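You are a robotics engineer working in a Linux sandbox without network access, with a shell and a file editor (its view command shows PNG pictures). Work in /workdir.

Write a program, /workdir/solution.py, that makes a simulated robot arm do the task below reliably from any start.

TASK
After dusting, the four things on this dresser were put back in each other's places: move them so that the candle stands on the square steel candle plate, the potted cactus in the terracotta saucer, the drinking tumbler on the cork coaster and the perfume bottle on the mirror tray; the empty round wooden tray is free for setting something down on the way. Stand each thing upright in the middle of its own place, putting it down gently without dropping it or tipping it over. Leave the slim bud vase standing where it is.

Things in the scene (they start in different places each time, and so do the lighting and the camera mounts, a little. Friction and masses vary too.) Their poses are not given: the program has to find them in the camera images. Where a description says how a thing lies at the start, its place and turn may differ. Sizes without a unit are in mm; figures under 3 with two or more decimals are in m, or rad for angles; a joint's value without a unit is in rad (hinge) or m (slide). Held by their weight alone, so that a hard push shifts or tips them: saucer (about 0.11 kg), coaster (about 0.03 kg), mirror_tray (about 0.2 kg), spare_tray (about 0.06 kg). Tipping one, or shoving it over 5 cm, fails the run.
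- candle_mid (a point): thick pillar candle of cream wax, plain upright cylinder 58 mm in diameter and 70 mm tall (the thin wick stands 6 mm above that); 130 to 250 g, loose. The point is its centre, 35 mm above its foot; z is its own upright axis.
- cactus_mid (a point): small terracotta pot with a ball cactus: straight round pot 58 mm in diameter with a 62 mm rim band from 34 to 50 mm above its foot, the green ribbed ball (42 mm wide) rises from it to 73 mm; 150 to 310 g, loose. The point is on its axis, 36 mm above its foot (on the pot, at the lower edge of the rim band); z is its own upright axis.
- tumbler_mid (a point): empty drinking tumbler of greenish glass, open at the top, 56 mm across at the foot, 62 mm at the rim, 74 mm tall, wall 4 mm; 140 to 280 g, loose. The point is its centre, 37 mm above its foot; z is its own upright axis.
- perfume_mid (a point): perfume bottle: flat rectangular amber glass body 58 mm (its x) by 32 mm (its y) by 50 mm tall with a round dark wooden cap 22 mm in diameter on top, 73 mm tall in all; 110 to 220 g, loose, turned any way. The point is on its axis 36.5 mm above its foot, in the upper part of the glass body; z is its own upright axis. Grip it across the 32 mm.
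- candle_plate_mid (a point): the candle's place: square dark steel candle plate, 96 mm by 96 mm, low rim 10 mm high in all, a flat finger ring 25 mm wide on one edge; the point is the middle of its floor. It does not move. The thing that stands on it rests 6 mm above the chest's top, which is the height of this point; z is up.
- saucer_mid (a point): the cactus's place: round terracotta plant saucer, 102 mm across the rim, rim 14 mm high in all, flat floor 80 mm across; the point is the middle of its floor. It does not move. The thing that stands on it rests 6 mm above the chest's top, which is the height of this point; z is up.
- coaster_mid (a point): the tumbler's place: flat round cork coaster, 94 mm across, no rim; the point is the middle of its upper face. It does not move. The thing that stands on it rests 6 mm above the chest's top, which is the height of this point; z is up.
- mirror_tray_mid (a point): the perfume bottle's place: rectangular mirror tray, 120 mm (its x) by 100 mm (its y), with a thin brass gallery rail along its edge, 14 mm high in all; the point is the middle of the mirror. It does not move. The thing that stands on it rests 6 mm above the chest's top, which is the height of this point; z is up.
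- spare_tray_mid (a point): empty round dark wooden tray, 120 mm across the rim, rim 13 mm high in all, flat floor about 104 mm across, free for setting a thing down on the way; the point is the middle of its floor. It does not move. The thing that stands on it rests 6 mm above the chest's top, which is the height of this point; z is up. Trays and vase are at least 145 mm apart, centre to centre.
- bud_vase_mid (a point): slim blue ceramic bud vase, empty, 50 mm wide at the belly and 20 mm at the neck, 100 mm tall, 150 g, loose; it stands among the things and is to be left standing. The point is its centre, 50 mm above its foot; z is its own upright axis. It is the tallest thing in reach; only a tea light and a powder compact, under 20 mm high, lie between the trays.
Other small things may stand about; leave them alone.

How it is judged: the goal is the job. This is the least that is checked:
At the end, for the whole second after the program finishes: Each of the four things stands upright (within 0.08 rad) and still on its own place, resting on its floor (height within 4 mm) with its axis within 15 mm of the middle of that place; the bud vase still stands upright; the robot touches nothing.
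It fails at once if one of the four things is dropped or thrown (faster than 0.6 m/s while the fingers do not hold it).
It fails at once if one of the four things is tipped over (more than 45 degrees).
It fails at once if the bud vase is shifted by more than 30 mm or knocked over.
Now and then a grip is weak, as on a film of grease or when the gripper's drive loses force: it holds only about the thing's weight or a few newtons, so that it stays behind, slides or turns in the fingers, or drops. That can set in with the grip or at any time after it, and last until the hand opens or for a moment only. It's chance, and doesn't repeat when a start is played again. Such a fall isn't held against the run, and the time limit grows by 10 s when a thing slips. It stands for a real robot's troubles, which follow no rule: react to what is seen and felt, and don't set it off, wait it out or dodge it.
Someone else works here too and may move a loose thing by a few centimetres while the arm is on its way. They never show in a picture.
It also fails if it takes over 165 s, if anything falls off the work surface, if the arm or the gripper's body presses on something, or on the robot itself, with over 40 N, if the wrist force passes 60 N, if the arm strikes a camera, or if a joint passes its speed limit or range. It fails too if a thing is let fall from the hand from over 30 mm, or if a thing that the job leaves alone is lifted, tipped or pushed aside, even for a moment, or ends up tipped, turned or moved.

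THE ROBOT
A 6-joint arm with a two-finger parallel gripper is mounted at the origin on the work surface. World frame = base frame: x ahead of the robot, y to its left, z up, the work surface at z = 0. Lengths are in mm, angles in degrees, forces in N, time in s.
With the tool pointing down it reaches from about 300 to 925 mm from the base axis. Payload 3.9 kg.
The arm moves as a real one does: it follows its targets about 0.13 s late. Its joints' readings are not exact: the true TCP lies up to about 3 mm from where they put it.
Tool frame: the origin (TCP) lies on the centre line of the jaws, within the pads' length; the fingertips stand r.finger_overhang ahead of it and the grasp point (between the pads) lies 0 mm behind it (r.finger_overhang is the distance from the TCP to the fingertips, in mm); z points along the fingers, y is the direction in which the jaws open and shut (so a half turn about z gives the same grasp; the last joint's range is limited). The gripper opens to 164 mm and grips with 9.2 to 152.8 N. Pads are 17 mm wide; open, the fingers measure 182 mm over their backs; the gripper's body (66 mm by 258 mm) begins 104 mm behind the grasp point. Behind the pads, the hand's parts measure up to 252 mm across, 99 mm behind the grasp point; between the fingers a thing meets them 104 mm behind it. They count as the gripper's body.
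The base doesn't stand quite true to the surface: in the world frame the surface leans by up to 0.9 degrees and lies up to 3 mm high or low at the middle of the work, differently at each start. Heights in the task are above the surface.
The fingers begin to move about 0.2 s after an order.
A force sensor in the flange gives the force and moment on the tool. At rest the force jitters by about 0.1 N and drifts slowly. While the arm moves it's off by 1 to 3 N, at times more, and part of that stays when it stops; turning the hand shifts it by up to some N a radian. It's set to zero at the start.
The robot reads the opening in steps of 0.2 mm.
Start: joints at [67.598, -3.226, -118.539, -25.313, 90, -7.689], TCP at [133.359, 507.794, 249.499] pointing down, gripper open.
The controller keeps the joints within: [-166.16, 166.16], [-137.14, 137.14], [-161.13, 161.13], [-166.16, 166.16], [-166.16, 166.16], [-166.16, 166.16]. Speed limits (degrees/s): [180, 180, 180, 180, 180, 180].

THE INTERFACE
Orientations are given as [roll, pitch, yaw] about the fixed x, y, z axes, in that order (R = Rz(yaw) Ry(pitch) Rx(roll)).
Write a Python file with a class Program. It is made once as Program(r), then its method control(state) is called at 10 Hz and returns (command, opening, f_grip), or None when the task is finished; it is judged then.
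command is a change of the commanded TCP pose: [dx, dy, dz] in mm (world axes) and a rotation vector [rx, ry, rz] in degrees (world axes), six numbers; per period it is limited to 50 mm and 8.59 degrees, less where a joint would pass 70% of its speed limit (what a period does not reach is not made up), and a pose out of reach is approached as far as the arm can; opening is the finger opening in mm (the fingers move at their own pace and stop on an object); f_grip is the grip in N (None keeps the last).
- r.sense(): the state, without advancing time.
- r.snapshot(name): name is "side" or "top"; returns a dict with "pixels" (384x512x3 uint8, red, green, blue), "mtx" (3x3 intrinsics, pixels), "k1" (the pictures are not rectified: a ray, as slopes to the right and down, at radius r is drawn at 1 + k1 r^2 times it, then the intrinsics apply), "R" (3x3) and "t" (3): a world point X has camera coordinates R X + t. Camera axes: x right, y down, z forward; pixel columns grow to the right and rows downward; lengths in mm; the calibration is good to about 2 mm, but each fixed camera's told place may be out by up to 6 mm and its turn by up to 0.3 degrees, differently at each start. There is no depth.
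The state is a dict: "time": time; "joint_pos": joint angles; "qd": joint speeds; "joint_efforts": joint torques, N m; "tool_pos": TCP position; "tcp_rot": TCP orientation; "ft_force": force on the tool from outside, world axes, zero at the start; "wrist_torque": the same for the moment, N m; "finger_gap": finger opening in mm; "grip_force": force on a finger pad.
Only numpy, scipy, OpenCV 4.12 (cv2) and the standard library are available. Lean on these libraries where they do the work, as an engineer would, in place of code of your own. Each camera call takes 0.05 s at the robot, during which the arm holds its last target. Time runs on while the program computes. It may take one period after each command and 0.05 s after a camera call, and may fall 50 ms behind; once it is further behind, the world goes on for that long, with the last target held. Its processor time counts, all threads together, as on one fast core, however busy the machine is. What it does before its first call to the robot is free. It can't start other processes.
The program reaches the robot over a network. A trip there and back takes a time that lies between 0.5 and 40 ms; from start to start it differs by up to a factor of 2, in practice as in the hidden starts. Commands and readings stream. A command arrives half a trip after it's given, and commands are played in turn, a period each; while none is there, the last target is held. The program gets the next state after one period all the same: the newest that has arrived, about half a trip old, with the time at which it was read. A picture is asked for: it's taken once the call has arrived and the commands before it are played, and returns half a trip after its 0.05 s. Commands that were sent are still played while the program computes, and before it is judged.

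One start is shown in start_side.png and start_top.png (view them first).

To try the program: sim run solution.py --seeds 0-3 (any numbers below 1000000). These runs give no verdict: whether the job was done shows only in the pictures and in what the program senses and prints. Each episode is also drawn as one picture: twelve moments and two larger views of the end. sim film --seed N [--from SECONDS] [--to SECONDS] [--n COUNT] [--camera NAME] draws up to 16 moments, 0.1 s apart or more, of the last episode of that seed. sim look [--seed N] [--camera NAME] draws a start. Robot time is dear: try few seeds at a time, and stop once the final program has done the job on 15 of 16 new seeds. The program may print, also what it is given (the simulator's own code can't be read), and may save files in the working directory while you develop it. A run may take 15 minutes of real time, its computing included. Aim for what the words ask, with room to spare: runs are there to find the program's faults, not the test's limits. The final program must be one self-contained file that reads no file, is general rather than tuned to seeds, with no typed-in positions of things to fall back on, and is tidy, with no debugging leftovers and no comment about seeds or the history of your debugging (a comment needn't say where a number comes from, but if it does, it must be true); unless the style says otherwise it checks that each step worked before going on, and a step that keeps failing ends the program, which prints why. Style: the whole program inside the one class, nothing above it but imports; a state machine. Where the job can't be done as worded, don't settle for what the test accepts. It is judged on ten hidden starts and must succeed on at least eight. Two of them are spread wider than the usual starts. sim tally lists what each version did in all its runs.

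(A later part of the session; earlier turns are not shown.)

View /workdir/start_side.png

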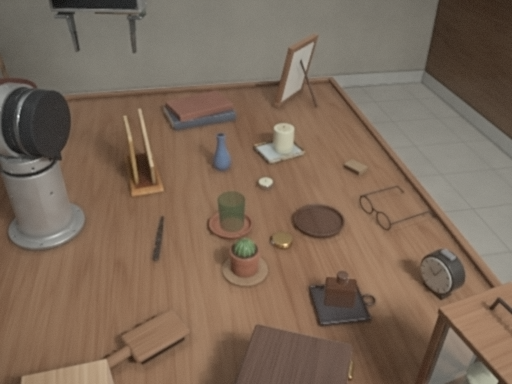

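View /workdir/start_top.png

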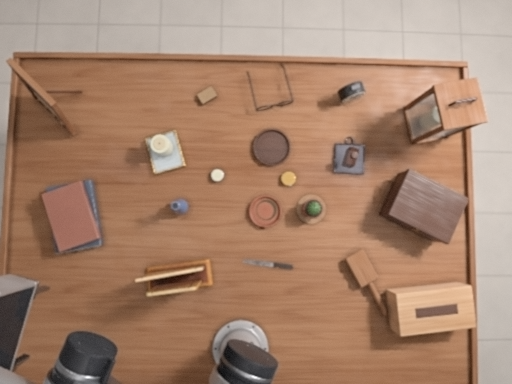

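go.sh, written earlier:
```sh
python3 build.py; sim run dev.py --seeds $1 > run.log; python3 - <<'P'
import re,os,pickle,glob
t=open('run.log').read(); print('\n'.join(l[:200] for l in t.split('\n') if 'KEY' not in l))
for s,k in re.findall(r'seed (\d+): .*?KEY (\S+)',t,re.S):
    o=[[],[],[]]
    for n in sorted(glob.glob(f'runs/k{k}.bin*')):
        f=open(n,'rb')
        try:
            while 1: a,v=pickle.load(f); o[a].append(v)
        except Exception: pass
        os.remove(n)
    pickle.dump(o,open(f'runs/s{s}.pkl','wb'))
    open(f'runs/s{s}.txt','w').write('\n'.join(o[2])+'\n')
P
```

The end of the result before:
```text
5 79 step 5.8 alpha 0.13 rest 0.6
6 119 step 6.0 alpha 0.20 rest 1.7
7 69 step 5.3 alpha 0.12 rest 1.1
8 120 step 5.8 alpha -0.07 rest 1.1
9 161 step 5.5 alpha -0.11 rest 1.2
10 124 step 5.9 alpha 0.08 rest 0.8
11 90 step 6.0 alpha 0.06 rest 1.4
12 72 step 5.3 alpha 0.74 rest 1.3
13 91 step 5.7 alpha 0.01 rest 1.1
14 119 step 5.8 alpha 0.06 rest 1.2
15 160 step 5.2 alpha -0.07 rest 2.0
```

```bash
cd /workdir && wc solution.py && cat -n solution.py | sed -n 1,420p
```

```bash
cd /workdir && cat -n solution.py | sed -n 421,1000p; cat go.sh; cat wrap.py
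```

```text
  945  5474 49748 solution.py
     1	import cv2
     2	import numpy as np
     3	from scipy import ndimage, optimize, sparse, special
     4	from scipy.sparse import csgraph
     5	
     6	
     7	class Program:
     8	    """Puts four things back on their own places, using the spare tray to break cycles.
     9	
    10	    A state machine. One move runs through
    11	        choose -> approach -> reach -> grasp -> lift -> carry -> lower -> check -> choose,
    12	    a slip leads through "rescue", and "survey" looks at everything with the arm out of the way.
    13	    Items are found by colour, then measured by fitting simple 3-D shapes to both pictures.
    14	    Poses are (x, y, yaw) in mm and degrees; heights are measured from the dresser's top.
    15	    """
    16	
    17	    HOME = {"candle": "plate", "cactus": "saucer", "tumbler": "coaster", "perfume": "mirror"}
    18	    STANDING = (*HOME, "vase")
    19	    TRAYS = ("plate", "saucer", "coaster", "mirror", "spare")
    20	    CAMERAS = ("top", "side")
    21	    # Outer radius and height of everything that is tracked.
    22	    SIZE = {"candle": (29, 76), "cactus": (31, 73), "tumbler": (31, 74), "perfume": (33, 73),
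    23	            "vase": (25, 100), "plate": (62, 10), "saucer": (51, 14), "coaster": (47, 6),
    24	            "mirror": (70, 14), "spare": (60, 13)}
    25	    FLOOR = 6.0                     # height of a tray's floor
    26	    AREA = (280, 840, -460, 460)    # the part of the dresser that is searched: x range, y range
    27	
    28	    PERIOD = 0.1
    29	    GRIP = 20.0
    30	    GRIP_HEIGHT = {"candle": 38, "cactus": 40, "tumbler": 38, "perfume": 34}
    31	    WIDTH = {"candle": 58, "cactus": 62, "tumbler": 60, "perfume": 32}
    32	    TRAVEL_HEIGHT = 140             # the empty hand passes over the vase
    33	    CARRY_HEIGHT = 32               # a carried thing's foot passes over rims and small things
    34	    HOP_HEIGHT = 125                # ... or over everything, where there is no way round
    35	    INNER_REACH = 365               # nearer to the base, a low hand runs into the elbow's limit
    36	    MAX_RETRIES = 3
    37	
    38	    # Colours relative to the wood, as (brightness, red-green, purple-green): mean and spread.
    39	    COLOURS = {
    40	        "wood": ((0, 0, 0), (0.12, 0.025, 0.015)),
    41	        "shadow": ((-0.3, 0.03, 0), (0.25, 0.035, 0.02)),
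    42	        "wax": ((0.45, -0.22, -0.12), (0.14, 0.04, 0.025)),
    43	        "plant": ((-0.08, -0.40, -0.48), (0.2, 0.07, 0.09)),
    44	        "glass": ((-0.48, -0.32, -0.32), (0.16, 0.15, 0.16)),
    45	        "amber": ((-0.48, 0.08, 0.12), (0.16, 0.09, 0.04)),
    46	        "clay": ((-0.08, 0.115, 0.14), (0.15, 0.04, 0.03)),
    47	        "blue": ((-0.02, -0.34, 0.02), (0.17, 0.08, 0.05)),
    48	        "steel": ((-0.58, -0.22, 0.0), (0.3, 0.055, 0.035)),
    49	        "mirror": ((0.38, -0.275, -0.06), (0.17, 0.035, 0.02)),
    50	        "cork": ((0.1, -0.05, -0.04), (0.15, 0.025, 0.022)),
    51	        "walnut": ((-0.38, -0.015, 0.075), (0.16, 0.045, 0.022)),
    52	        "brass": ((0.1, -0.12, -0.12), (0.3, 0.07, 0.08)),
    53	    }
    54	    # Colours that are only drawn, not searched for, and how many pixels' weight they carry.
    55	    PAINTS = {"dye": (-0.75, 0.22, 0.17), "cap": (-0.35, 0.0, 0.07)}
    56	    PAINT_WEIGHT = {"dye": 10.0, "cap": 40.0}
    57	    TO_FEATURE = np.array([[1 / 3, 1, 1], [1 / 3, -1, -2], [1 / 3, 0, 1]], np.float32)
    58	    RATIO_NOISE = (0.03, 0.02)
    59	    # Brightness counts for little where a shadow could be mistaken for the item.
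    60	    BRIGHTNESS_NOISE = {"coaster": 0.6, "saucer": 0.6, "spare": 0.3, "perfume": 0.05}
    61	    # Expected size of the calibration errors: shift (mm) and turn (degrees) of each camera,
    62	    # then the surface's height (mm) and its two slopes.
    63	    CALIBRATION_SPREAD = np.array(([3.0] * 3 + [0.15] * 3) * 2 + [2.0, 0.008, 0.008])
    64	
    65	    def __init__(self, r):
    66	        self.r = r
    67	        self.shapes, self.probes = self.build_shapes(), self.build_probes()
    68	        self.calibration = np.zeros(len(self.CALIBRATION_SPREAD))
    69	        self.tint = dict.fromkeys(self.CAMERAS, 0)
    70	        self.views, self.poses, self.seen = {}, {}, {}
    71	        self.foot = {name: self.FLOOR if name in self.HOME else 0.0 for name in self.SIZE}
    72	        self.pairs, self.releases = [], []
    73	        self.cells = self.grid(self.AREA, 5)
    74	        self.clutter_distance = self.unknown_distance = None
    75	        self.state = self.target = self.yaw = self.opening = self.lookout = None
    76	        self.thing = self.goal = self.route = self.carry_height = self.released = None
    77	        self.gap = self.empty_force = self.false_alarms = None
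    78	        self.failures = {}
    79	        self.phase, self.steps = "start", None
    80	
    81	    # ------------------------------------------------------------------ state machine
    82	
    83	    def control(self, state):
    84	        """Runs the current phase: a generator of commands that returns the next phase's name."""
    85	        self.state = state
    86	        while self.phase:
    87	            if self.steps is None:
    88	                self.steps = getattr(self, "phase_" + self.phase)()
    89	            try:
    90	                return next(self.steps), self.opening, self.GRIP
    91	            except StopIteration as finished:
    92	                self.phase, self.steps = finished.value, None
    93	        return None
    94	
    95	    def retry(self, problem, phase):
    96	        """Names the phase that recovers from a problem, or none if it keeps coming back."""
    97	        self.failures[problem] = self.failures.get(problem, 0) + 1
    98	        if self.failures[problem] > self.MAX_RETRIES:
    99	            print(f"Giving up: {problem}.")
   100	            return None
   101	        print(f"{self.state['time']:.0f} s: {problem}; trying again.")
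   102	        return phase
   103	
   104	    def phase_start(self):
   105	        self.target, self.yaw = self.state["tool_pos"].copy(), self.state["tcp_rot"][2]
   106	        self.lookout, self.opening = self.target.copy(), self.state["finger_gap"]
   107	        yield from self.wait(0.1)
   108	        self.look()
   109	        self.search_all()
   110	        self.measure_all()
   111	        for name, pose in self.poses.items():
   112	            # The coaster hardly shows under a thing; it is measured again once it is empty.
   113	            if name != "coaster" and not self.convincing(self.CAMERAS, name, pose):
   114	                return self.retry(f"the {name} cannot be found", "start")
   115	        self.map_clutter()
   116	        return "choose"
   117	
   118	    def phase_choose(self):
   119	        yield from self.wait(0.1)
   120	        move = self.next_move()
   121	        if move is None:
   122	            return "survey"
   123	        self.thing, self.goal = move
   124	        if self.apart(*move) < 20:
   125	            return self.retry(f"the {self.thing} is off the middle of its place", "approach")
   126	        return "approach"
   127	
   128	    def phase_approach(self):
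   129	        """Brings the hand above the thing and checks that the scene is still as it was."""
   130	        thing = self.thing
   131	        aim, yaw = self.poses[thing].copy(), self.grip_yaw()
   132	        self.opening = self.widest_opening(aim, yaw)
   133	        yield from self.travel(aim, yaw, self.TRAVEL_HEIGHT)
   134	        self.look()
   135	        if not self.track(thing):
   136	            return self.retry(f"the {thing} is not where it was", "survey")
   137	        for name in self.STANDING:
   138	            if name != thing:
   139	                self.track(name)
   140	        self.track(self.goal, keep_old=not self.is_free(self.goal))
   141	        if self.distance(self.poses[thing], aim) > 10 or not self.is_free(self.goal, thing):
   142	            return self.retry(f"something moved on the way to the {thing}", "choose")
   143	        return "reach"
   144	
   145	    def phase_reach(self):
   146	        """Brings the open fingers down round the thing, looking at it again on the way."""
   147	        thing = self.thing
   148	        aim, yaw = self.poses[thing].copy(), self.grip_yaw()
   149	        self.opening = self.widest_opening(aim, yaw)
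   150	        rest = self.state["ft_force"][2]
   151	        for height, speed in ((105, 150), (self.foot[thing] + self.GRIP_HEIGHT[thing], 65)):
   152	            if (yield from self.move([self.at(aim, height)], speed, yaw,
   153	                                     lambda: self.state["ft_force"][2] - rest > 6)):
   154	                yield from self.rise()
   155	                return self.retry(f"the fingers met something above the {thing}", "survey")
   156	            yield from self.settle()
   157	            self.take_picture("side")
   158	            if self.track(thing, 50, ["side"]) and self.distance(self.poses[thing], aim) > 12:
   159	                yield from self.rise()
   160	                return self.retry(f"something moved on the way to the {thing}", "choose")
   161	        return "grasp"
   162	
   163	    def phase_grasp(self):
   164	        self.empty_force = self.state["ft_force"].copy()
   165	        self.opening = 0
   166	        yield from self.wait_for_fingers()
   167	        self.gap = self.state["finger_gap"]
   168	        if abs(self.gap - self.WIDTH[self.thing]) > 5:
   169	            yield from self.let_go()
   170	            return self.retry(f"the grasp of the {self.thing} missed", "survey")
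   171	        self.false_alarms = 0
   172	        return "lift"
   173	
   174	    def phase_lift(self):
   175	        self.route, self.carry_height = self.plan_route()
   176	        up = self.at(self.target, self.carry_height + self.GRIP_HEIGHT[self.thing])
   177	        if (yield from self.move([up], 80, alarm=self.slipping)):
   178	            return "rescue"
   179	        yield from self.settle()
   180	        return "rescue" if self.slipping() else "carry"
   181	
   182	    def phase_carry(self):
   183	        height = self.carry_height + self.GRIP_HEIGHT[self.thing]
   184	        if (yield from self.move([self.at(xy, height) for xy in self.route], 150, alarm=self.slipping)):
   185	            return "rescue"
   186	        return "lower"
   187	
   188	    def phase_rescue(self):
   189	        """After an alarm: carries on if all is well at rest, or else puts the thing down."""
   190	        thing = self.thing
   191	        before = self.sag()
   192	        yield from self.settle()
   193	        sag = self.sag()
   194	        held = sag < 8 and not self.grip_is_weak() and not self.snagged()
   195	        if held and self.false_alarms < self.MAX_RETRIES:
   196	            self.false_alarms += 1
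   197	            return "lift"
   198	        if sag <= before and self.foot[thing] > 19 and not self.dropped():
   199	            # It has stopped sliding and still hangs clear, so it need not land on a rim.
   200	            height = self.target[2] - self.surface(self.target)
   201	            yield from self.move([self.at(self.level_spot(), height)], 100,
   202	                                 alarm=lambda: self.dropped() or self.sag() > sag + 5)
   203	        yield from self.put_down()
   204	        return self.retry(f"the {thing} slipped in the fingers", "survey")
   205	
   206	    def phase_lower(self):
   207	        yield from self.put_down()
   208	        return "check"
   209	
   210	    def phase_check(self):
   211	        """Checks that the thing stands where it was let go, and learns from the difference."""
   212	        thing = self.thing
   213	        yield from self.settle()
   214	        self.look()
   215	        if not self.track(thing, keep_old=False):
   216	            return self.retry(f"the {thing} is not where it was set down", "survey")
   217	        if self.released is not None and self.distance(self.poses[thing], self.released) < 14:
   218	            jaws = np.array([np.sin(np.radians(self.yaw)), -np.cos(np.radians(self.yaw))])
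   219	            self.releases += [(seen, jaws, self.released) for seen in self.seen[thing]]
   220	            self.calibrate()
   221	        return "choose"
   222	
   223	    def phase_survey(self):
   224	        yield from self.travel(self.lookout, 90, self.lookout[2])
   225	        self.look()
   226	        for name in self.STANDING:
   227	            if not self.track(name, 200):
   228	                return self.retry(f"the {name} cannot be found standing upright", "survey")
   229	        for tray in self.TRAYS:
   230	            self.track(tray)
   231	        if self.next_move():
   232	            return "choose"
   233	        print("Done: all four things stand on their own places.")
   234	        return None
   235	
   236	    # ------------------------------------------------------------------ planning
   237	
   238	    @staticmethod
   239	    def distance(a, b):
   240	        return np.linalg.norm(a[..., :2] - b[..., :2], axis=-1)
   241	
   242	    def apart(self, a, b):
   243	        return self.distance(self.poses[a], self.poses[b])
   244	
   245	    def is_free(self, tray, thing=None):
   246	        return all(self.apart(other, tray) > 75 for other in self.HOME if other != thing)
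   247	
   248	    def tray_under(self, xy, reach=45):
   249	        trays = [tray for tray in self.TRAYS if tray in self.poses]
   250	        tray = min(trays, key=lambda tray: self.distance(self.poses[tray], xy))
   251	        return tray if self.distance(self.poses[tray], xy) < reach else None
   252	
   253	    def floor_at(self, xy):
   254	        return self.FLOOR if self.tray_under(xy, 60) else 0.0
   255	
   256	    def next_move(self):
   257	        """The next (thing, tray) to carry out, or None when everything is home."""
   258	        tolerance = 7 if self.state["time"] < 145 else 11   # no time left for fine corrections
   259	        astray = [thing for thing, home in self.HOME.items() if self.apart(thing, home) > tolerance]
   260	        astray.sort(key=lambda thing: thing != self.thing)
   261	        for thing in astray:
   262	            if self.is_free(self.HOME[thing], thing):
   263	                return thing, self.HOME[thing]
   264	        for thing in astray:
   265	            if any(self.apart(thing, self.HOME[other]) <= 75 for other in astray if other != thing):
   266	                return thing, next((t for t in ("spare", *self.TRAYS) if self.is_free(t, thing)), "spare")
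   267	        return None
   268	
   269	    def widest_opening(self, xy, yaw):
   270	        """An opening that leaves room round the thing and keeps the fingers off its neighbours."""
   271	        others = [name for name in self.STANDING if name != self.thing]
   272	        for opening in self.WIDTH[self.thing] + np.arange(60, 10, -4):
   273	            backs = self.box((-9, 0, 9), (-opening / 2 - 10, opening / 2 + 10), (0,))
   274	            backs = self.placed(backs, (xy[0], xy[1], yaw))
   275	            if all(self.distance(backs, self.poses[n]).min() > self.SIZE[n][0] + 12 for n in others):
   276	                break
   277	        return float(opening)
   278	
   279	    def grip_yaw(self):
   280	        """Hand yaw for a grasp; at 90 degrees the side camera sees between the fingers."""
   281	        pose = self.poses[self.thing]
   282	        if self.thing == "perfume":
   283	            return (pose[2] + 65) % 180 - 65
   284	        # A release calibrates the cameras along the jaws, so the first one is made crosswise.
   285	        liked = 90 if self.releases else 35
   286	        yaws = sorted(range(-55, 116, 5), key=lambda yaw: abs(yaw - liked))
   287	        enough = self.WIDTH[self.thing] + 40
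   288	        return max(yaws, key=lambda yaw: min(self.widest_opening(pose, yaw), enough))
   289	
   290	    def cell_at(self, xy):
   291	        return np.argmin(self.distance(self.cells, xy))
   292	
   293	    def plan_route(self):
   294	        """Waypoints to the goal that go round other things, and the height to carry at."""
   295	        cells, start, end = self.cells, self.target[:2], self.poses[self.goal][:2]
   296	
   297	        def room(names):
   298	            return np.min([self.distance(cells, self.poses[n]) - self.SIZE[n][0] for n in names], axis=0)
   299	
   300	        # Free room round the carried thing; next to tall things the fingers count as well.
   301	        tall = room([name for name in self.STANDING if name != self.thing]) - 42
   302	        trays = room([t for t in self.TRAYS if t not in (self.tray_under(start), self.goal)]) - 31
   303	        clutter = self.clutter_distance - 31
   304	        # Only low things lie between the trays; the route strays little from that area.
   305	        corners = np.array([self.poses[name][:2] for name in (*self.TRAYS, "vase")]) - cells[0, 0]
   306	        beyond = np.ones(cells.shape[:2], np.uint8)
   307	        cv2.fillConvexPoly(beyond, cv2.convexHull((corners[:, ::-1] / 5).round().astype(np.int32)), 0)
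   308	        outside = 5 * ndimage.distance_transform_edt(beyond)
   309	        hop = (tall < 10) | (outside > 100) | (outside > 25) & (self.unknown_distance < 41)
   310	        hop &= (self.distance(cells, start) > 8) & (self.distance(cells, end) > 8)
   311	        cost = (1 + 60 * hop + 6 * np.clip(1 - tall / 35, 0, 1) + 2 * np.clip(1 - trays / 10, 0, 1)
   312	                + 8 * np.clip(1 - clutter / 20, 0, 1) + 2 * np.clip(outside / 50 - 1, 0, 1)
   313	                + 1000 * (np.linalg.norm(cells, axis=2) < self.INNER_REACH))
   314	        path = self.cheapest_path(cost, self.cell_at(start), self.cell_at(end))
   315	        route = ndimage.gaussian_filter1d(cells.reshape(-1, 2)[path], 2.5, axis=0, mode="nearest")
   316	        height = self.HOP_HEIGHT if hop.flat[path].any() else self.CARRY_HEIGHT
   317	        return np.vstack([start, route[3:-3:2], end]), height
   318	
   319	    @staticmethod
   320	    def cheapest_path(cost, first, last):
   321	        """Flat indices of the cheapest way between two cells of a cost map."""
   322	        index = np.arange(cost.size).reshape(cost.shape)
   323	        links = [(index[:-1], index[1:], 1), (index[:, :-1], index[:, 1:], 1),
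   324	                 (index[:-1, :-1], index[1:, 1:], 2 ** 0.5), (index[1:, :-1], index[:-1, 1:], 2 ** 0.5)]
   325	        a, b = (np.concatenate([link[k].ravel() for link in links]) for k in (0, 1))
   326	        lengths = np.concatenate([np.full(link[0].size, link[2]) for link in links])
   327	        graph = sparse.csr_matrix((lengths * (cost.flat[a] + cost.flat[b]), (a, b)), (cost.size,) * 2)
   328	        towards = csgraph.dijkstra(graph, False, last, return_predecessors=True)[1]
   329	        path = [first]
   330	        while path[-1] != last:
   331	            path.append(towards[path[-1]])
   332	        return path
   333	
   334	    def level_spot(self):
   335	        """The nearest point of the route where a thing would stand flat, if one is close by."""
   336	        def level(xy):
   337	            return self.tray_under(xy, 10) or self.clutter_distance.flat[self.cell_at(xy)] > 35 and all(
   338	                self.distance(self.poses[tray], xy) > self.SIZE[tray][0] + 30 for tray in self.TRAYS)
   339	
   340	        here = self.target[:2]
   341	        spots = [xy for xy in (here, *self.route) if self.distance(xy, here) < 70 and level(xy)]
   342	        return min(spots, key=lambda xy: self.distance(xy, here), default=here)
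   343	
   344	    # ------------------------------------------------------------------ motion
   345	
   346	    def at(self, xy, height):
   347	        return np.append(xy[:2], self.surface(xy) + height)
   348	
   349	    def step(self, target, yaw=None):
   350	        turn = 0.0 if yaw is None else yaw - self.yaw
   351	        command = np.concatenate([target - self.target, (0, 0, turn)])
   352	        self.target, self.yaw = target, self.yaw + turn
   353	        return command
   354	
   355	    def wait(self, seconds):
   356	        for _ in range(round(seconds / self.PERIOD)):
   357	            yield np.zeros(6)
   358	
   359	    def settle(self):
   360	        """Waits until the arm has caught up with its target."""
   361	        for count in range(10):
   362	            yield np.zeros(6)
   363	            behind = np.linalg.norm(self.state["tool_pos"] - self.target)
   364	            if np.abs(self.state["qd"]).max() < 0.5 and (behind < 2 or count > 4):
   365	                break
   366	        if behind > 2:
   367	            self.target = self.state["tool_pos"].copy()   # a limit cut some commands short
   368	
   369	    def move(self, waypoints, speed, yaw=None, alarm=None):
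   370	        """Follows waypoints with a smooth start and stop. True if the alarm cut it short."""
   371	        points = np.vstack([self.target, *waypoints])
   372	        along = np.append(0, np.cumsum(np.linalg.norm(np.diff(points, axis=0), axis=1)))
   373	        first_yaw, turn = self.yaw, 0.0 if yaw is None else yaw - self.yaw
   374	        cruise = int(np.ceil(max(along[-1] / speed, abs(turn) / 70, self.PERIOD) / self.PERIOD))
   375	        pace = np.convolve(np.ones(cruise), np.hanning(int(4 + speed / 70))[1:-1])
   376	        for share in np.cumsum(pace) / pace.sum():
   377	            target = np.array([np.interp(share * along[-1], along, axis) for axis in points.T])
   378	            yield self.step(target, first_yaw + share * turn)
   379	            if alarm and alarm():
   380	                here = self.state["tool_pos"]   # stop where the hand is, but never by going down
   381	                yield self.step(np.append(here[:2], max(here[2], self.target[2])))
   382	                return True
   383	        return False
   384	
   385	    def rise(self):
   386	        if self.target[2] < self.at(self.target, self.TRAVEL_HEIGHT - 5)[2]:
   387	            yield from self.move([self.at(self.target, self.TRAVEL_HEIGHT)], 170)
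   388	
   389	    def travel(self, xy, yaw, height):
   390	        """Takes the empty hand to a spot, round the base, changing height near the lower end."""
   391	        yield from self.rise()
   392	        line = np.linspace(self.target, self.at(xy, height), 13)
   393	        radius = np.linalg.norm(line[:, :2], axis=1, keepdims=True)
   394	        line[:, :2] *= np.maximum(1, min(400, radius[0, 0], radius[-1, 0]) / radius)
   395	        low, high = sorted(line[[0, -1], 2])
   396	        line[:, 2] = np.minimum(high, low + 4 * (line[:, 2] - low))
   397	        yield from self.move(line[1:], 380, yaw)
   398	        yield from self.settle()
   399	
   400	    def wait_for_fingers(self):
   401	        yield from self.wait(0.4)
   402	        for _ in range(20):
   403	            gap = self.state["finger_gap"]
   404	            yield np.zeros(6)
   405	            if abs(self.state["finger_gap"] - gap) < 0.3:
   406	                return
   407	
   408	    def put_down(self):
   409	        """Lowers the thing until the wrist feels it stand, then lets go."""
   410	        thing = self.thing
   411	        yield from self.settle()
   412	        floor, sag = self.floor_at(self.target), self.sag()
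   413	        if self.foot[thing] > 50:
   414	            yield from self.move([self.target - (0, 0, self.foot[thing] - 40)], 80, alarm=self.dropped)
   415	            yield from self.settle()
   416	            sag = self.sag()
   417	        nominal = self.at(self.target, floor + self.GRIP_HEIGHT[thing])[2]
   418	        rest = self.state["ft_force"][2]
   419	        while self.target[2] > nominal - 9 and self.state["ft_force"][2] - rest < 2.3 and not self.dropped():
   420	            far = self.target[2] > nominal + max(sag, 0) + 8
```

```text
   421	            yield self.step(self.target - (0, 0, 1.8 if far else 0.9))
   422	        touch = self.state["tool_pos"].copy()
   423	        yield self.step(np.append(self.target[:2], touch[2]))
   424	        yield from self.wait(0.2)
   425	        spot = self.state["tool_pos"][:2].copy()
   426	        self.released = spot if abs(touch[2] - nominal) < 6 and not self.grip_is_weak() else None
   427	        self.poses[thing], self.foot[thing] = np.append(spot, self.yaw), floor
   428	        yield from self.let_go()
   429	
   430	    def let_go(self):
   431	        self.opening = min(self.widest_opening(self.target, self.yaw), self.WIDTH[self.thing] + 40)
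   432	        yield from self.wait_for_fingers()
   433	        yield from self.rise()
   434	
   435	    # ------------------------------------------------------------------ watching the grip
   436	
   437	    def dropped(self):
   438	        return self.state["finger_gap"] < 15
   439	
   440	    def grip_is_weak(self):
   441	        return self.state["finger_gap"] < self.gap - 4 or self.state["grip_force"] < 0.6 * self.GRIP
   442	
   443	    def snagged(self):
   444	        return np.linalg.norm(self.state["ft_force"] - self.empty_force) > 12
   445	
   446	    def slipping(self):
   447	        """True once the grip weakens or the thing is felt to catch or seen to slide."""
   448	        return self.grip_is_weak() or self.snagged() or self.sag() > 8
   449	
   450	    def sag(self):
   451	        """How far the held thing has slid down in the fingers, as the side camera sees it."""
   452	        name, earlier = self.thing, self.state["tool_pos"]
   453	        self.take_picture("side")
   454	        tcp = (earlier + self.state["tool_pos"]) / 2   # the picture lies between the readings
   455	        self.poses[name] = np.array([tcp[0], tcp[1], self.yaw])
   456	        held = tcp[2] - self.surface(tcp) - self.GRIP_HEIGHT[name]
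   457	        self.foot[name] = held - 10
   458	        residual = self.mismatch("side", name, self.poses, 7)
   459	
   460	        def cost(slide):
   461	            self.foot[name] = held - slide
   462	            return np.sum(residual(self.poses[name]) ** 2)
   463	
   464	        slides = np.arange(-3.0, np.clip(held, 0, 36) + 3, 3)
   465	        costs = np.array([cost(slide) for slide in slides])
   466	        # A partly hidden thing fits many slides alike; only a clearly better fit counts.
   467	        if costs.min() > 0.94 * costs[slides <= 3].min():
   468	            costs[slides > 3] = np.inf
   469	        slide = slides[np.argmin(costs)]
   470	        self.foot[name] = held - slide
   471	        return slide
   472	
   473	    # ------------------------------------------------------------------ geometry
   474	
   475	    def surface(self, xy, calibration=None):
   476	        """World z of the dresser's top."""
   477	        c = self.calibration if calibration is None else calibration
   478	        return c[12] + c[13] * (xy[..., 0] - np.mean(self.AREA[:2])) + c[14] * xy[..., 1]
   479	
   480	    def mount(self, camera, calibration):
   481	        """Corrected rotation and position of a camera."""
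   482	        told = self.views[camera]
   483	        error = calibration[6 * self.CAMERAS.index(camera):][:6]
   484	        turn = cv2.Rodrigues(np.radians(error[3:]))[0]
   485	        return told["R"] @ turn, error[:3] - told["R"].T @ told["t"]
   486	
   487	    def project(self, camera, points):
   488	        """Pixels of points given as (x, y, height above the surface)."""
   489	        view = self.views[camera]
   490	        turn, position = self.mount(camera, self.calibration)
   491	        world = points - position
   492	        world[..., 2] += self.surface(points)
   493	        local = world @ turn.T
   494	        slope = local[..., :2] / local[..., 2:]
   495	        slope *= 1 + view["k1"] * np.minimum(slope[..., :1] ** 2 + slope[..., 1:] ** 2, 2)
   496	        return slope * np.diag(view["mtx"])[:2] + view["mtx"][:2, 2]
   497	
   498	    def locate(self, camera, pixel, height, calibration):
   499	        """The (x, y) of the point seen at a pixel, given its height above the surface."""
   500	        view = self.views[camera]
   501	        turn, position = self.mount(camera, calibration)
   502	        slope = cv2.undistortPoints(np.array([[pixel]], float), view["mtx"],
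   503	                                    np.array([view["k1"], 0, 0, 0]))[0, 0]
   504	        ray = turn.T @ np.append(slope, 1)
   505	        drop = self.surface(position, calibration) + height - position[2]
   506	        return (position + ray * drop / (ray[2] - calibration[13:] @ ray[:2]))[:2]
   507	
   508	    @staticmethod
   509	    def ring(radius, height, count=20):
   510	        angle = np.arange(count) * 2 * np.pi / count
   511	        return np.column_stack([radius * np.cos(angle), radius * np.sin(angle),
   512	                                np.full(count, float(height))])
   513	
   514	    @staticmethod
   515	    def box(xs, ys, heights):
   516	        return np.array([(x, y, h) for x in xs for y in ys for h in heights], float)
   517	
   518	    @staticmethod
   519	    def placed(points, pose, foot=0.0):
   520	        c, s = np.cos(np.radians(pose[2])), np.sin(np.radians(pose[2]))
   521	        return points @ np.array([[c, s, 0], [-s, c, 0], [0, 0, 1]]) + (pose[0], pose[1], foot)
   522	
   523	    @staticmethod
   524	    def grid(bounds, step):
   525	        xs, ys = (np.arange(low, high + 1e-6, step) for low, high in (bounds[:2], bounds[2:]))
   526	        return np.stack(np.meshgrid(xs, ys, indexing="ij"), axis=-1)
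   527	
   528	    def build_shapes(self):
   529	        """Each item's convex parts in drawing order: (colour, opacity, corners, cut-out)."""
   530	        ring, box = self.ring, self.box
   531	
   532	        def lathe(*profile):
   533	            return np.vstack([ring(radius, height) for radius, height in profile])
   534	
   535	        def solid(colour, corners):
   536	            return colour, 1.0, corners, None
   537	
   538	        glass, bottle = lathe((28, 0), (31, 74)), box((-27.5, 27.5), (-14, 14), (0, 50))
   539	        ball = lathe(*[(21 * np.cos(a), 52 + 21 * np.sin(a)) for a in (0, 0.35, 0.7, 1.05, 1.4)])
   540	        return {
   541	            "candle": [solid("wax", lathe((29, 0), (29, 70))), solid("wax", ring(29, 70)),
   542	                       solid("wax", ring(21, 70))],
   543	            "cactus": [solid("clay", lathe((29, 0), (29, 34))),
   544	                       solid("clay", lathe((31, 34), (31, 50))),
   545	                       solid("walnut", ring(27, 50)), solid("plant", ball)],
   546	            "tumbler": [("glass", 0.45, glass, ring(26, 2)), ("glass", 0.45, glass, ring(28, 74))],
   547	            "perfume": [("dye", 0.45, bottle, None),
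   548	                        ("dye", 0.45, bottle, box((-25.5, 25.5), (-12, 12), (2,))),
   549	                        solid("cap", lathe((10, 52), (10, 73))), solid("cap", ring(10, 73))],
   550	            "vase": [solid("blue", lathe((16, 0), (23, 10), (25, 22), (22, 38), (11, 68))),
   551	                     solid("blue", lathe((10, 60), (10, 100))), solid("steel", ring(7, 100))],
   552	            "plate": [solid("steel", box((-48, 48), (-48, 48), (0, 10))),
   553	                      solid("steel", box((-44, 44), (-44, 44), (8,)))],
   554	            "saucer": [solid("clay", lathe((48, 0), (51, 12))), solid("clay", ring(42, 8))],
   555	            "coaster": [solid("cork", lathe((47, 0), (47, 6))), solid("cork", ring(47, 6))],
   556	            "mirror": [solid("brass", box((-60, 60), (-50, 50), (0, 14))),
   557	                       solid("mirror", box((-56, 56), (-46, 46), (7,)))],
   558	            "spare": [solid("walnut", lathe((59, 0), (60, 11))), solid("walnut", ring(52, 8))],
   559	        }
   560	
   561	    def build_probes(self):
   562	        """Each item's test for the coarse search: (colour, points on it, points around it)."""
   563	        def rings(*profile):
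   564	            return np.vstack([self.ring(radius, height, 12) for radius, height in profile])
   565	
   566	        column, shell = rings((22, 12), (24, 35), (22, 58)), rings((42, -8), (46, 36), (42, 82))
   567	        return {
   568	            "candle": ("wax", np.vstack([column, rings((10, 70))]), shell),
   569	            "cactus": ("plant", rings((15, 60), (8, 68)), rings((36, 40), (36, 75))),
   570	            "tumbler": ("glass", rings((26, 18), (27, 38), (27, 58)), shell),
   571	            "perfume": ("amber", rings((14, 10), (14, 28), (15, 44)), rings((40, -6), (42, 28), (40, 60))),
   572	            "vase": ("blue", rings((18, 20), (12, 40), (5, 70)), rings((38, -5), (42, 30), (25, 110))),
   573	            "plate": ("steel", rings((36, 8), (44, 8)), self.ring(76, 4)),
   574	            "saucer": ("clay", rings((38, 8), (46, 12)), self.ring(64, 8)),
   575	            "coaster": ("cork", rings((36, 6), (43, 6)), self.ring(55, 3)),
   576	            "mirror": ("mirror", rings((36, 6), (44, 6)), self.ring(80, 6)),
   577	            "spare": ("walnut", rings((20, 6), (38, 6), (53, 8)), self.ring(72, 6)),
   578	        }
   579	
   580	    # ------------------------------------------------------------------ vision
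   581	
   582	    def features(self, rgb):
   583	        """Log brightness and two log colour ratios; the ratios hardly change in shadow."""
   584	        return np.log(np.maximum(rgb, 0) + 4) @ self.TO_FEATURE
   585	
   586	    @staticmethod
   587	    def sample(image, pixels):
   588	        pixels = pixels.astype(np.float32)
   589	        return cv2.remap(image, pixels[..., 0], pixels[..., 1], cv2.INTER_LINEAR)
   590	
   591	    def look(self):
   592	        for camera in self.CAMERAS:
   593	            self.take_picture(camera)
   594	
   595	    def take_picture(self, camera):
   596	        view = {key: np.asarray(value) for key, value in self.r.snapshot(camera).items()}
   597	        self.views[camera], self.state = view, self.r.sense()
   598	        view["rgb"] = view["pixels"].astype(np.float32)
   599	        view["clear"] = self.clear_of_robot(camera)
   600	        area = self.project(camera, np.pad(self.grid(self.AREA, 15), ((0, 0), (0, 0), (0, 1))))
   601	        colours = self.sample(view["rgb"], area)[self.sample(view["clear"], area) > 0.5]
   602	        view["wood"] = np.median(colours, axis=0)
   603	        view["features"] = self.features(view["rgb"]) - self.features(view["wood"])
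   604	
   605	    def clear_of_robot(self, camera):
   606	        """1 where the robot does not cover the picture, 0 where it may."""
   607	        tcp = self.state["tool_pos"]
   608	        hand, half = (tcp[0], tcp[1], self.state["tcp_rot"][2]), self.state["finger_gap"] / 2
   609	        parts = [self.box((-14, 14), (side * (half - 3), side * (half + 16)), (-16, 100))
   610	                 for side in (-1, 1)]
   611	        parts.append(self.box((-42, 42), (-138, 138), (88, 270)))
   612	        parts = [self.placed(part, hand, tcp[2] - self.surface(tcp)) for part in parts]
   613	        swing, lean = self.state["joint_pos"][0], np.radians(self.state["joint_pos"][1])
   614	        reach = np.hypot(*tcp[:2])
   615	        wrist = self.box((reach - 310, reach - 160), (-130, 130), (tcp[2] + 270, tcp[2] + 430))
   616	        elbow = self.box((-80, 80), (-130, 130), (140, 300)) + 423 * np.array([np.sin(lean), 0, np.cos(lean)])
   617	        link = self.box((reach - 230, reach + 50), (10, 130), (tcp[2] + 250, tcp[2] + 440))
   618	        parts += [self.placed(part, (0, 0, swing)) for part in (np.vstack([elbow, wrist]), link)]
   619	        clear = np.ones(self.views[camera]["pixels"].shape[:2], np.float32)
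   620	        for part in parts:
   621	            pixels = self.project(camera, part)
   622	            cv2.fillConvexPoly(clear, cv2.convexHull(pixels.round().astype(np.int32)), 0)
   623	        return clear
   624	
   625	    def likelihoods(self, camera, window):
   626	        """For each known colour, the probability that pixels show it."""
   627	        features = self.views[camera]["features"][window]
   628	        density = {}
   629	        for name, (mean, spread) in self.COLOURS.items():
   630	            tint = 0 if name in ("wood", "shadow") else self.tint[camera]
   631	            distance = ((features - np.float32(mean) - tint) / np.float32(spread)) ** 2
   632	            student = (1 + distance @ np.full(3, 1 / 9, np.float32)) ** -6
   633	            density[name] = student / float(np.prod(spread))
   634	        total = sum(density.values()) + 1.0
   635	        return {name: value / total for name, value in density.items()}
   636	
   637	    def scores(self, name, cameras, spots):
   638	        """How well the item's colour pattern matches at each spot, from 0 to 1."""
   639	        colour, inside, around = self.probes[name]
   640	        feet = np.pad(spots, ((0, 0), (0, 1)), constant_values=self.foot[name])
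   641	        if name == "tumbler" and "side" in cameras:
   642	            cameras = ["side"]  # from above, the glass is only a faint ring
   643	        score = 1
   644	        for camera in cameras:
   645	            view = self.views[camera]
   646	            shell = self.project(camera, feet.mean(axis=0) + around).astype(np.float32)
   647	            outline = around[cv2.convexHull(shell, returnPoints=False).ravel()]
   648	            pixels = self.project(camera, feet[:, None] + np.vstack([inside, outline]))
   649	            window = self.window(camera, pixels, 2)
   650	            pixels -= (window[1].start, window[0].start)
   651	            chance = self.likelihoods(camera, window)
   652	            wrong = chance[colour]
   653	            if name in self.TRAYS and name != "coaster":
   654	                wrong = 1 - chance["wood"] - chance["shadow"] - chance["cork"]
   655	            clear = self.sample(view["clear"][window], pixels)
   656	            on, off = ((self.sample(image, pixels[:, part]) * clear[:, part]).sum(axis=1)
   657	                       / (clear[:, part].sum(axis=1) + 2)
   658	                       for image, part in ((chance[colour], slice(len(inside))),
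   659	                                           (wrong, slice(len(inside), None))))
   660	            score *= 0.1 + on * (1 - off) ** 2
   661	        return score ** (1 / len(cameras)) - 0.1
   662	
   663	    def search(self, name, cameras, spots):
   664	        return spots[np.argmax(self.scores(name, cameras, spots))]
   665	
   666	    def window(self, camera, pixels, margin):
   667	        """Row and column slices of the picture around some pixels."""
   668	        size = np.array(self.views[camera]["pixels"].shape[1::-1])
   669	        pixels = pixels.reshape(-1, 2)
   670	        low = np.clip(pixels.min(axis=0) - margin, 0, size - 2).astype(int)
   671	        high = np.clip(pixels.max(axis=0) + margin + 1, low + 2, size).astype(int)
< truncated lines 252-339 >
...n moved(result.x)
   760	
   761	    def guesses(self, name, xy):
   762	        """Starting poses for an item that is roughly at xy, turned any way."""
   763	        yaws = {"perfume": range(0, 180, 15), "mirror": range(0, 180, 15), "plate": range(0, 90, 15)}
   764	        if name in yaws:
   765	            return [np.append(xy[:2], yaw) for yaw in yaws[name]]
   766	        return [np.append(spot, 0.0) for spot in self.near(xy, 6, 6)]
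   767	
   768	    def fit_near(self, cameras, name, xy):
   769	        poses = {**self.poses, name: np.append(xy[:2], 0.0)}
   770	        return self.fit(cameras, name, poses, self.guesses(name, xy))
   771	
   772	    def near(self, xy, reach, step):
   773	        return xy[:2] + self.grid((-reach, reach) * 2, step).reshape(-1, 2)
   774	
   775	    def convincing(self, cameras, name, pose):
   776	        """True if drawing the item at a pose explains a fair share of the pictures there."""
   777	        return self.evidence(cameras, name, pose) > (0.08 if name in self.TRAYS else 0.3)
   778	
   779	    def evidence(self, cameras, name, pose):
   780	        """The share of the mismatch around a pose that drawing the item there removes."""
   781	        parts = [self.mismatch(camera, name, {**self.poses, name: pose}, 3) for camera in cameras]
   782	        return 1 - self.misfit(parts, pose) / self.misfit(parts, pose + (300, 0, 0))
   783	
   784	    @staticmethod
   785	    def misfit(parts, pose):
   786	        return sum(np.sum(part(pose) ** 2) for part in parts)
   787	
   788	    def best_of(self, cameras, name, options):
   789	        """The pose whose drawing matches best, judged in one window that holds them all."""
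   790	        spots = np.array(options)[:, :2]
   791	        poses = {**self.poses, name: np.append(spots.mean(axis=0), 0.0)}
   792	        margin = 6 + np.ptp(spots, axis=0).max() / 5
   793	        parts = [self.mismatch(camera, name, poses, margin) for camera in cameras]
   794	        return min(options, key=lambda pose: self.misfit(parts, pose))
   795	
   796	    # ------------------------------------------------------------------ the scene
   797	
   798	    def search_all(self):
   799	        """Finds every item roughly, by colour, the most distinct ones first."""
   800	        spots = self.grid(self.AREA, 8).reshape(-1, 2)
   801	        self.poses = {}
   802	
   803	        def away(names):
   804	            return np.min([self.distance(spots, self.poses[name]) for name in names], axis=0)
   805	
   806	        def scores(name):
   807	            return self.scores(name, self.CAMERAS, spots)
   808	
   809	        def choose(name, score):
   810	            self.poses[name] = np.append(spots[np.argmax(score)], 0.0)
   811	
   812	        choose("candle", scores("candle"))
   813	        self.measure_tint()
   814	        for name in ("cactus", "tumbler", "vase"):
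   815	            choose(name, scores(name) * (away(self.poses) > 85))
   816	        found = ("candle", "cactus", "tumbler")
   817	        maps = {tray: scores(tray) * (1 + 0.7 * (away(found) < 35)) for tray in ("plate", "saucer", "mirror")}
   818	        maps["spare"] = scores("spare") * (away(self.poses) > 70)
   819	        while maps:
   820	            tray = max(maps, key=lambda name: maps[name].max())
   821	            choose(tray, maps.pop(tray))
   822	            for score in maps.values():
   823	                score[away([tray]) < 100] = 0
   824	        # Each of the four places holds one thing; that tells where to look for the faint two.
   825	        taken = [self.tray_under(self.poses[thing]) for thing in found]
   826	        free = [tray for tray in ("plate", "saucer", "mirror") if tray not in taken]
   827	        choose("perfume", scores("perfume") * (away(free) < 40 if free else away(self.poses) > 100))
   828	        loose = [thing for thing in self.HOME if not self.tray_under(self.poses[thing])]
   829	        choose("coaster", scores("coaster") * (away(loose) < 30 if loose else away(self.poses) > 100))
   830	
   831	    def measure_tint(self):
   832	        """Uses the candle as a white reference, because the wood's own tint varies."""
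   833	        points = self.placed(self.probes["candle"][1], self.poses["candle"], self.FLOOR)
   834	        for camera, view in self.views.items():
   835	            wax = np.median(self.sample(view["features"], self.project(camera, points)[None])[0], axis=0)
   836	            self.tint[camera] = np.float32((wax - self.COLOURS["wax"][0]) * (0, 1, 1))
   837	
   838	    def measure_all(self):
   839	        """Aligns the cameras on the clearest items, then measures every item in both views."""
   840	        self.align_cameras(("candle", "cactus", "vase", "mirror"), rough=True)
   841	        for name, pose in self.poses.items():
   842	            pose[:2] = self.search(name, self.CAMERAS, self.near(pose, 15, 3))
   843	        for name in (*self.TRAYS, *self.STANDING):
   844	            self.poses[name] = self.fit_near(self.CAMERAS, name, self.poses[name])
   845	        perfume = self.poses["perfume"]
   846	        middle = self.poses[self.tray_under(perfume, np.inf)]
   847	        starts = [perfume] + [middle + (0, shift, 0) for shift in (-9, 0, 9)]
   848	        options = [self.fit_near(self.CAMERAS, "perfume", start) for start in starts]
   849	        self.poses["perfume"] = self.best_of(self.CAMERAS, "perfume", options)
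   850	        for name in (*self.HOME, *self.TRAYS):
   851	            self.poses[name] = self.fit_near(self.CAMERAS, name, self.poses[name])
   852	        self.align_cameras((*self.STANDING, *self.TRAYS), rough=False)
   853	
   854	    def align_cameras(self, names, rough):
   855	        """Fits items in each picture separately and calibrates the cameras against each other."""
   856	        self.seen = {name: [] for name in names}
   857	        for camera in self.CAMERAS:
   858	            poses = dict(self.poses)
   859	            for name in names:
   860	                starts = self.guesses(name, poses[name]) if rough else None
   861	                poses[name] = self.fit([camera], name, poses, starts)
   862	                self.seen[name].append(self.sighting(camera, name, poses[name]))
   863	        self.pairs = list(self.seen.values())
   864	        self.calibrate()
   865	
   866	    def sighting(self, camera, name, pose):
   867	        """The pixel and height of an item's middle; these outlast a change of calibration."""
   868	        height = self.foot[name] + self.SIZE[name][1] / 2
   869	        return camera, self.project(camera, np.append(pose[:2], height)), height
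   870	
   871	    def calibrate(self):
   872	        """Finds the camera and surface errors that best explain all sightings and releases."""
   873	        def residual(scaled):
   874	            c = scaled * self.CALIBRATION_SPREAD
   875	            errors = [(self.locate(*a, c) - self.locate(*b, c)) / 1.5 for a, b in self.pairs]
   876	            errors += [[jaws @ (self.locate(*seen, c) - xy)] for seen, jaws, xy in self.releases]
   877	            errors = np.concatenate(errors)
   878	            return np.concatenate([scaled, np.sign(errors) * np.sqrt(4 * np.log1p(errors ** 2 / 4))])
   879	
   880	        result = optimize.least_squares(residual, self.calibration / self.CALIBRATION_SPREAD, ftol=1e-3)
   881	        self.calibration = result.x * self.CALIBRATION_SPREAD
   882	        for name, sightings in self.seen.items():
   883	            spots = [self.locate(*seen, self.calibration) for seen in sightings]
   884	            weights = [2 if seen[0] == "top" and name in self.TRAYS else 1 for seen in sightings]
   885	            self.poses[name][:2] = np.average(spots, axis=0, weights=weights)
   886	
   887	    def map_clutter(self):
   888	        """Finds each cell's distance from anything that is neither wood nor a tracked item."""
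   889	        chance = self.likelihoods("top", (slice(None), slice(None)))
   890	        odd = (chance["wood"] + chance["shadow"] < 0.15).astype(np.uint8)
   891	        odd = cv2.morphologyEx(odd, cv2.MORPH_OPEN, np.ones((3, 3), np.uint8))
   892	        brightness = np.ascontiguousarray(self.views["top"]["features"][..., 0])
   893	        odd |= cv2.morphologyEx(brightness, cv2.MORPH_BLACKHAT, np.ones((5, 5), np.uint8)) > 0.16
   894	        for name, pose in self.poses.items():
   895	            hull = cv2.convexHull(self.corner_pixels("top", name, pose).round().astype(np.int32))
   896	            cv2.fillConvexPoly(odd, hull, 0)
   897	            cv2.polylines(odd, [hull], True, 0, 8)
   898	        pixels = self.project("top", np.pad(self.cells, ((0, 0), (0, 0), (0, 1)), constant_values=10))
   899	        # The tea light and the compact are known to be low; other clutter may be of any height.
   900	        bright = ndimage.binary_opening(chance["wax"] + chance["brass"] > 0.5, np.ones((5, 5)))
   901	        unknown = odd & ~ndimage.binary_dilation(bright, np.ones((11, 11)))
   902	        self.clutter_distance, self.unknown_distance = (
   903	            5 * ndimage.distance_transform_edt(self.sample(mask, pixels) == 0) for mask in (odd, unknown))
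   904	
   905	    def is_in_view(self, camera, name):
   906	        """True if the robot leaves enough of an item uncovered in a picture."""
   907	        points = self.placed(self.probes[name][1], self.poses[name], self.foot[name])
   908	        clear = self.sample(self.views[camera]["clear"], self.project(camera, points)[None]).mean()
   909	        return clear > (0.98 if camera == "top" else 0.6)
   910	
   911	    def track(self, name, reach=70, cameras=CAMERAS, keep_old=True):
   912	        """Updates an item's pose. False if it cannot be seen standing near where it was.
   913	
   914	        With keep_old, a partial view only replaces the old pose if the item has clearly moved.
   915	        """
   916	        cameras = [camera for camera in cameras if self.is_in_view(camera, name)]
   917	        if not cameras or cameras == ["top"] and name in ("tumbler", "perfume"):
   918	            return False
   919	        old = self.poses[name]
   920	        pose = self.fit(cameras, name, self.poses)
   921	        doubtful = self.distance(pose, old) > 7 or self.evidence(cameras, name, pose) < 0.45
   922	        if doubtful and name in self.STANDING:
   923	            pose = self.find_again(cameras, name, pose, reach)
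   924	        if not self.convincing(cameras, name, pose):
   925	            return False
   926	        good_view = len(cameras) == 2 and name in self.STANDING
   927	        if good_view or not keep_old or self.distance(pose, old) > 7:
   928	            self.poses[name] = pose
   929	            if name in self.HOME:
   930	                self.foot[name] = self.floor_at(pose)
   931	            self.seen[name] = [self.sighting(camera, name, pose) for camera in cameras]
   932	        return True
   933	
   934	    def find_again(self, cameras, name, guess, reach):
   935	        """Looks around for a thing that may have been moved."""
   936	        old = self.poses[name]
   937	        spots = self.near(old, reach, 5)
   938	        for other in self.STANDING:
   939	            if other != name:
   940	                spots = spots[self.distance(spots, self.poses[other]) > 45]
   941	        options = [guess, self.fit_near(cameras, name, self.search(name, cameras, spots))]
   942	        if name == "perfume":   # its colour depends on what lies behind it
   943	            sweep = [np.append(xy, old[2]) for xy in self.near(old, 40, 10)]
   944	            options.append(self.fit_near(cameras, name, self.best_of(cameras, name, sweep)))
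   945	        return self.fit(cameras, name, {**self.poses, name: self.best_of(cameras, name, options)})
python3 build.py; sim run dev.py --seeds $1 > run.log; python3 - <<'P'
import re,os,pickle,glob
t=open('run.log').read(); print('\n'.join(l[:200] for l in t.split('\n') if 'KEY' not in l))
for s,k in re.findall(r'seed (\d+): .*?KEY (\S+)',t,re.S):
    o=[[],[],[]]
    for n in sorted(glob.glob(f'runs/k{k}.bin*')):
        f=open(n,'rb')
        try:
            while 1: a,v=pickle.load(f); o[a].append(v)
        except Exception: pass
        os.remove(n)
    pickle.dump(o,open(f'runs/s{s}.pkl','wb'))
    open(f'runs/s{s}.txt','w').write('\n'.join(o[2])+'\n')
P

import pickle
np.set_printoptions(precision=1,suppress=True,linewidth=250)
Base=Program
class Program(Base):
    def __init__(s,r):
        super().__init__(r); s.f=None; s.buf=[]
    def put(s,k,v):
        s.buf.append((k,v))
        if s.f:
            for x in s.buf: pickle.dump(x,s.f)
            s.f.flush(); s.buf=[]
    def note(s,*a):
        s.put(2,'%.1f '%s.state['time']+' '.join('%.2f'%x if isinstance(x,float) else str(x) for x in a))
    def retry(s,p,ph):
        s.note('RETRY',p); return super().retry(p,ph)
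    def take_picture(s,c):
        super().take_picture(c); v=s.views[c]
        px=v['pixels']
        if s.phase in ('lift','carry','lower','rescue','grasp'): px=cv2.imencode('.jpg',px,[cv2.IMWRITE_JPEG_QUALITY,96,cv2.IMWRITE_JPEG_SAMPLING_FACTOR,cv2.IMWRITE_JPEG_SAMPLING_FACTOR_444])[1]
        if s.f and s.f.tell()>4e7: s.n+=1; s.f=open(s.f.name[:-1]+str(s.n),'wb')
        if not s.f: s.n=0; key='%.3f'%v['t'][0]; print('KEY',key); s.f=open(f'runs/k{key}.bin0','wb')
        s.put(1,dict(c=c,st=s.state,view={'pixels':px,**{k:v[k] for k in ('mtx','k1','R','t')}},yaw=s.yaw,poses={k:p.copy() for k,p in s.poses.items()},foot=dict(s.foot),cal=s.calibration.copy(),tint=dict(s.tint),phase=s.phase,thing=s.thing,goal=s.goal))
    def control(s,st):
        p=s.phase; c=super().control(st)
        if p!=s.phase: s.note('PHASE',s.phase,s.thing,s.goal)
        s.put(0,(st,s.phase,s.thing,s.target.copy()))
        return c
    def track(s,n,*a,**k):
        old=s.poses[n].copy(); s.ev=-1; ok=super().track(n,*a,**k); s.note('track',n,ok,s.poses[n]-old,float(s.ev)); return ok
    def evidence(s,*a):
        s.ev=super().evidence(*a); return s.ev
    def sag(s):
        v=super().sag(); s.note('sag',float(v),s.state['tool_pos'].round(),s.state['grip_force'],s.state['finger_gap'],s.state['ft_force']-s.empty_force); return v
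    def plan_route(s):
        r,h=super().plan_route(); s.note('route',h,len(r)*10); return r,h
    def let_go(s):
        s.note('touch',s.thing,float(s.state['tool_pos'][2]-s.at(s.target,s.floor_at(s.target)+s.GRIP_HEIGHT[s.thing])[2]),s.released is not None)
        return super().let_go()
    def phase_check(s):
        p=s.poses[s.thing].copy(); r=yield from super().phase_check(); s.note('RELEASE',s.thing,(s.poses[s.thing]-p)[:2],'to goal',(s.poses[s.thing]-s.poses[s.goal])[:2]); return r
    def phase_survey(s):
        r=yield from super().phase_survey(); s.note('FINAL',{t:(s.poses[t]-s.poses[h])[:2].round(1).tolist() for t,h in s.HOME.items()}); return r
```

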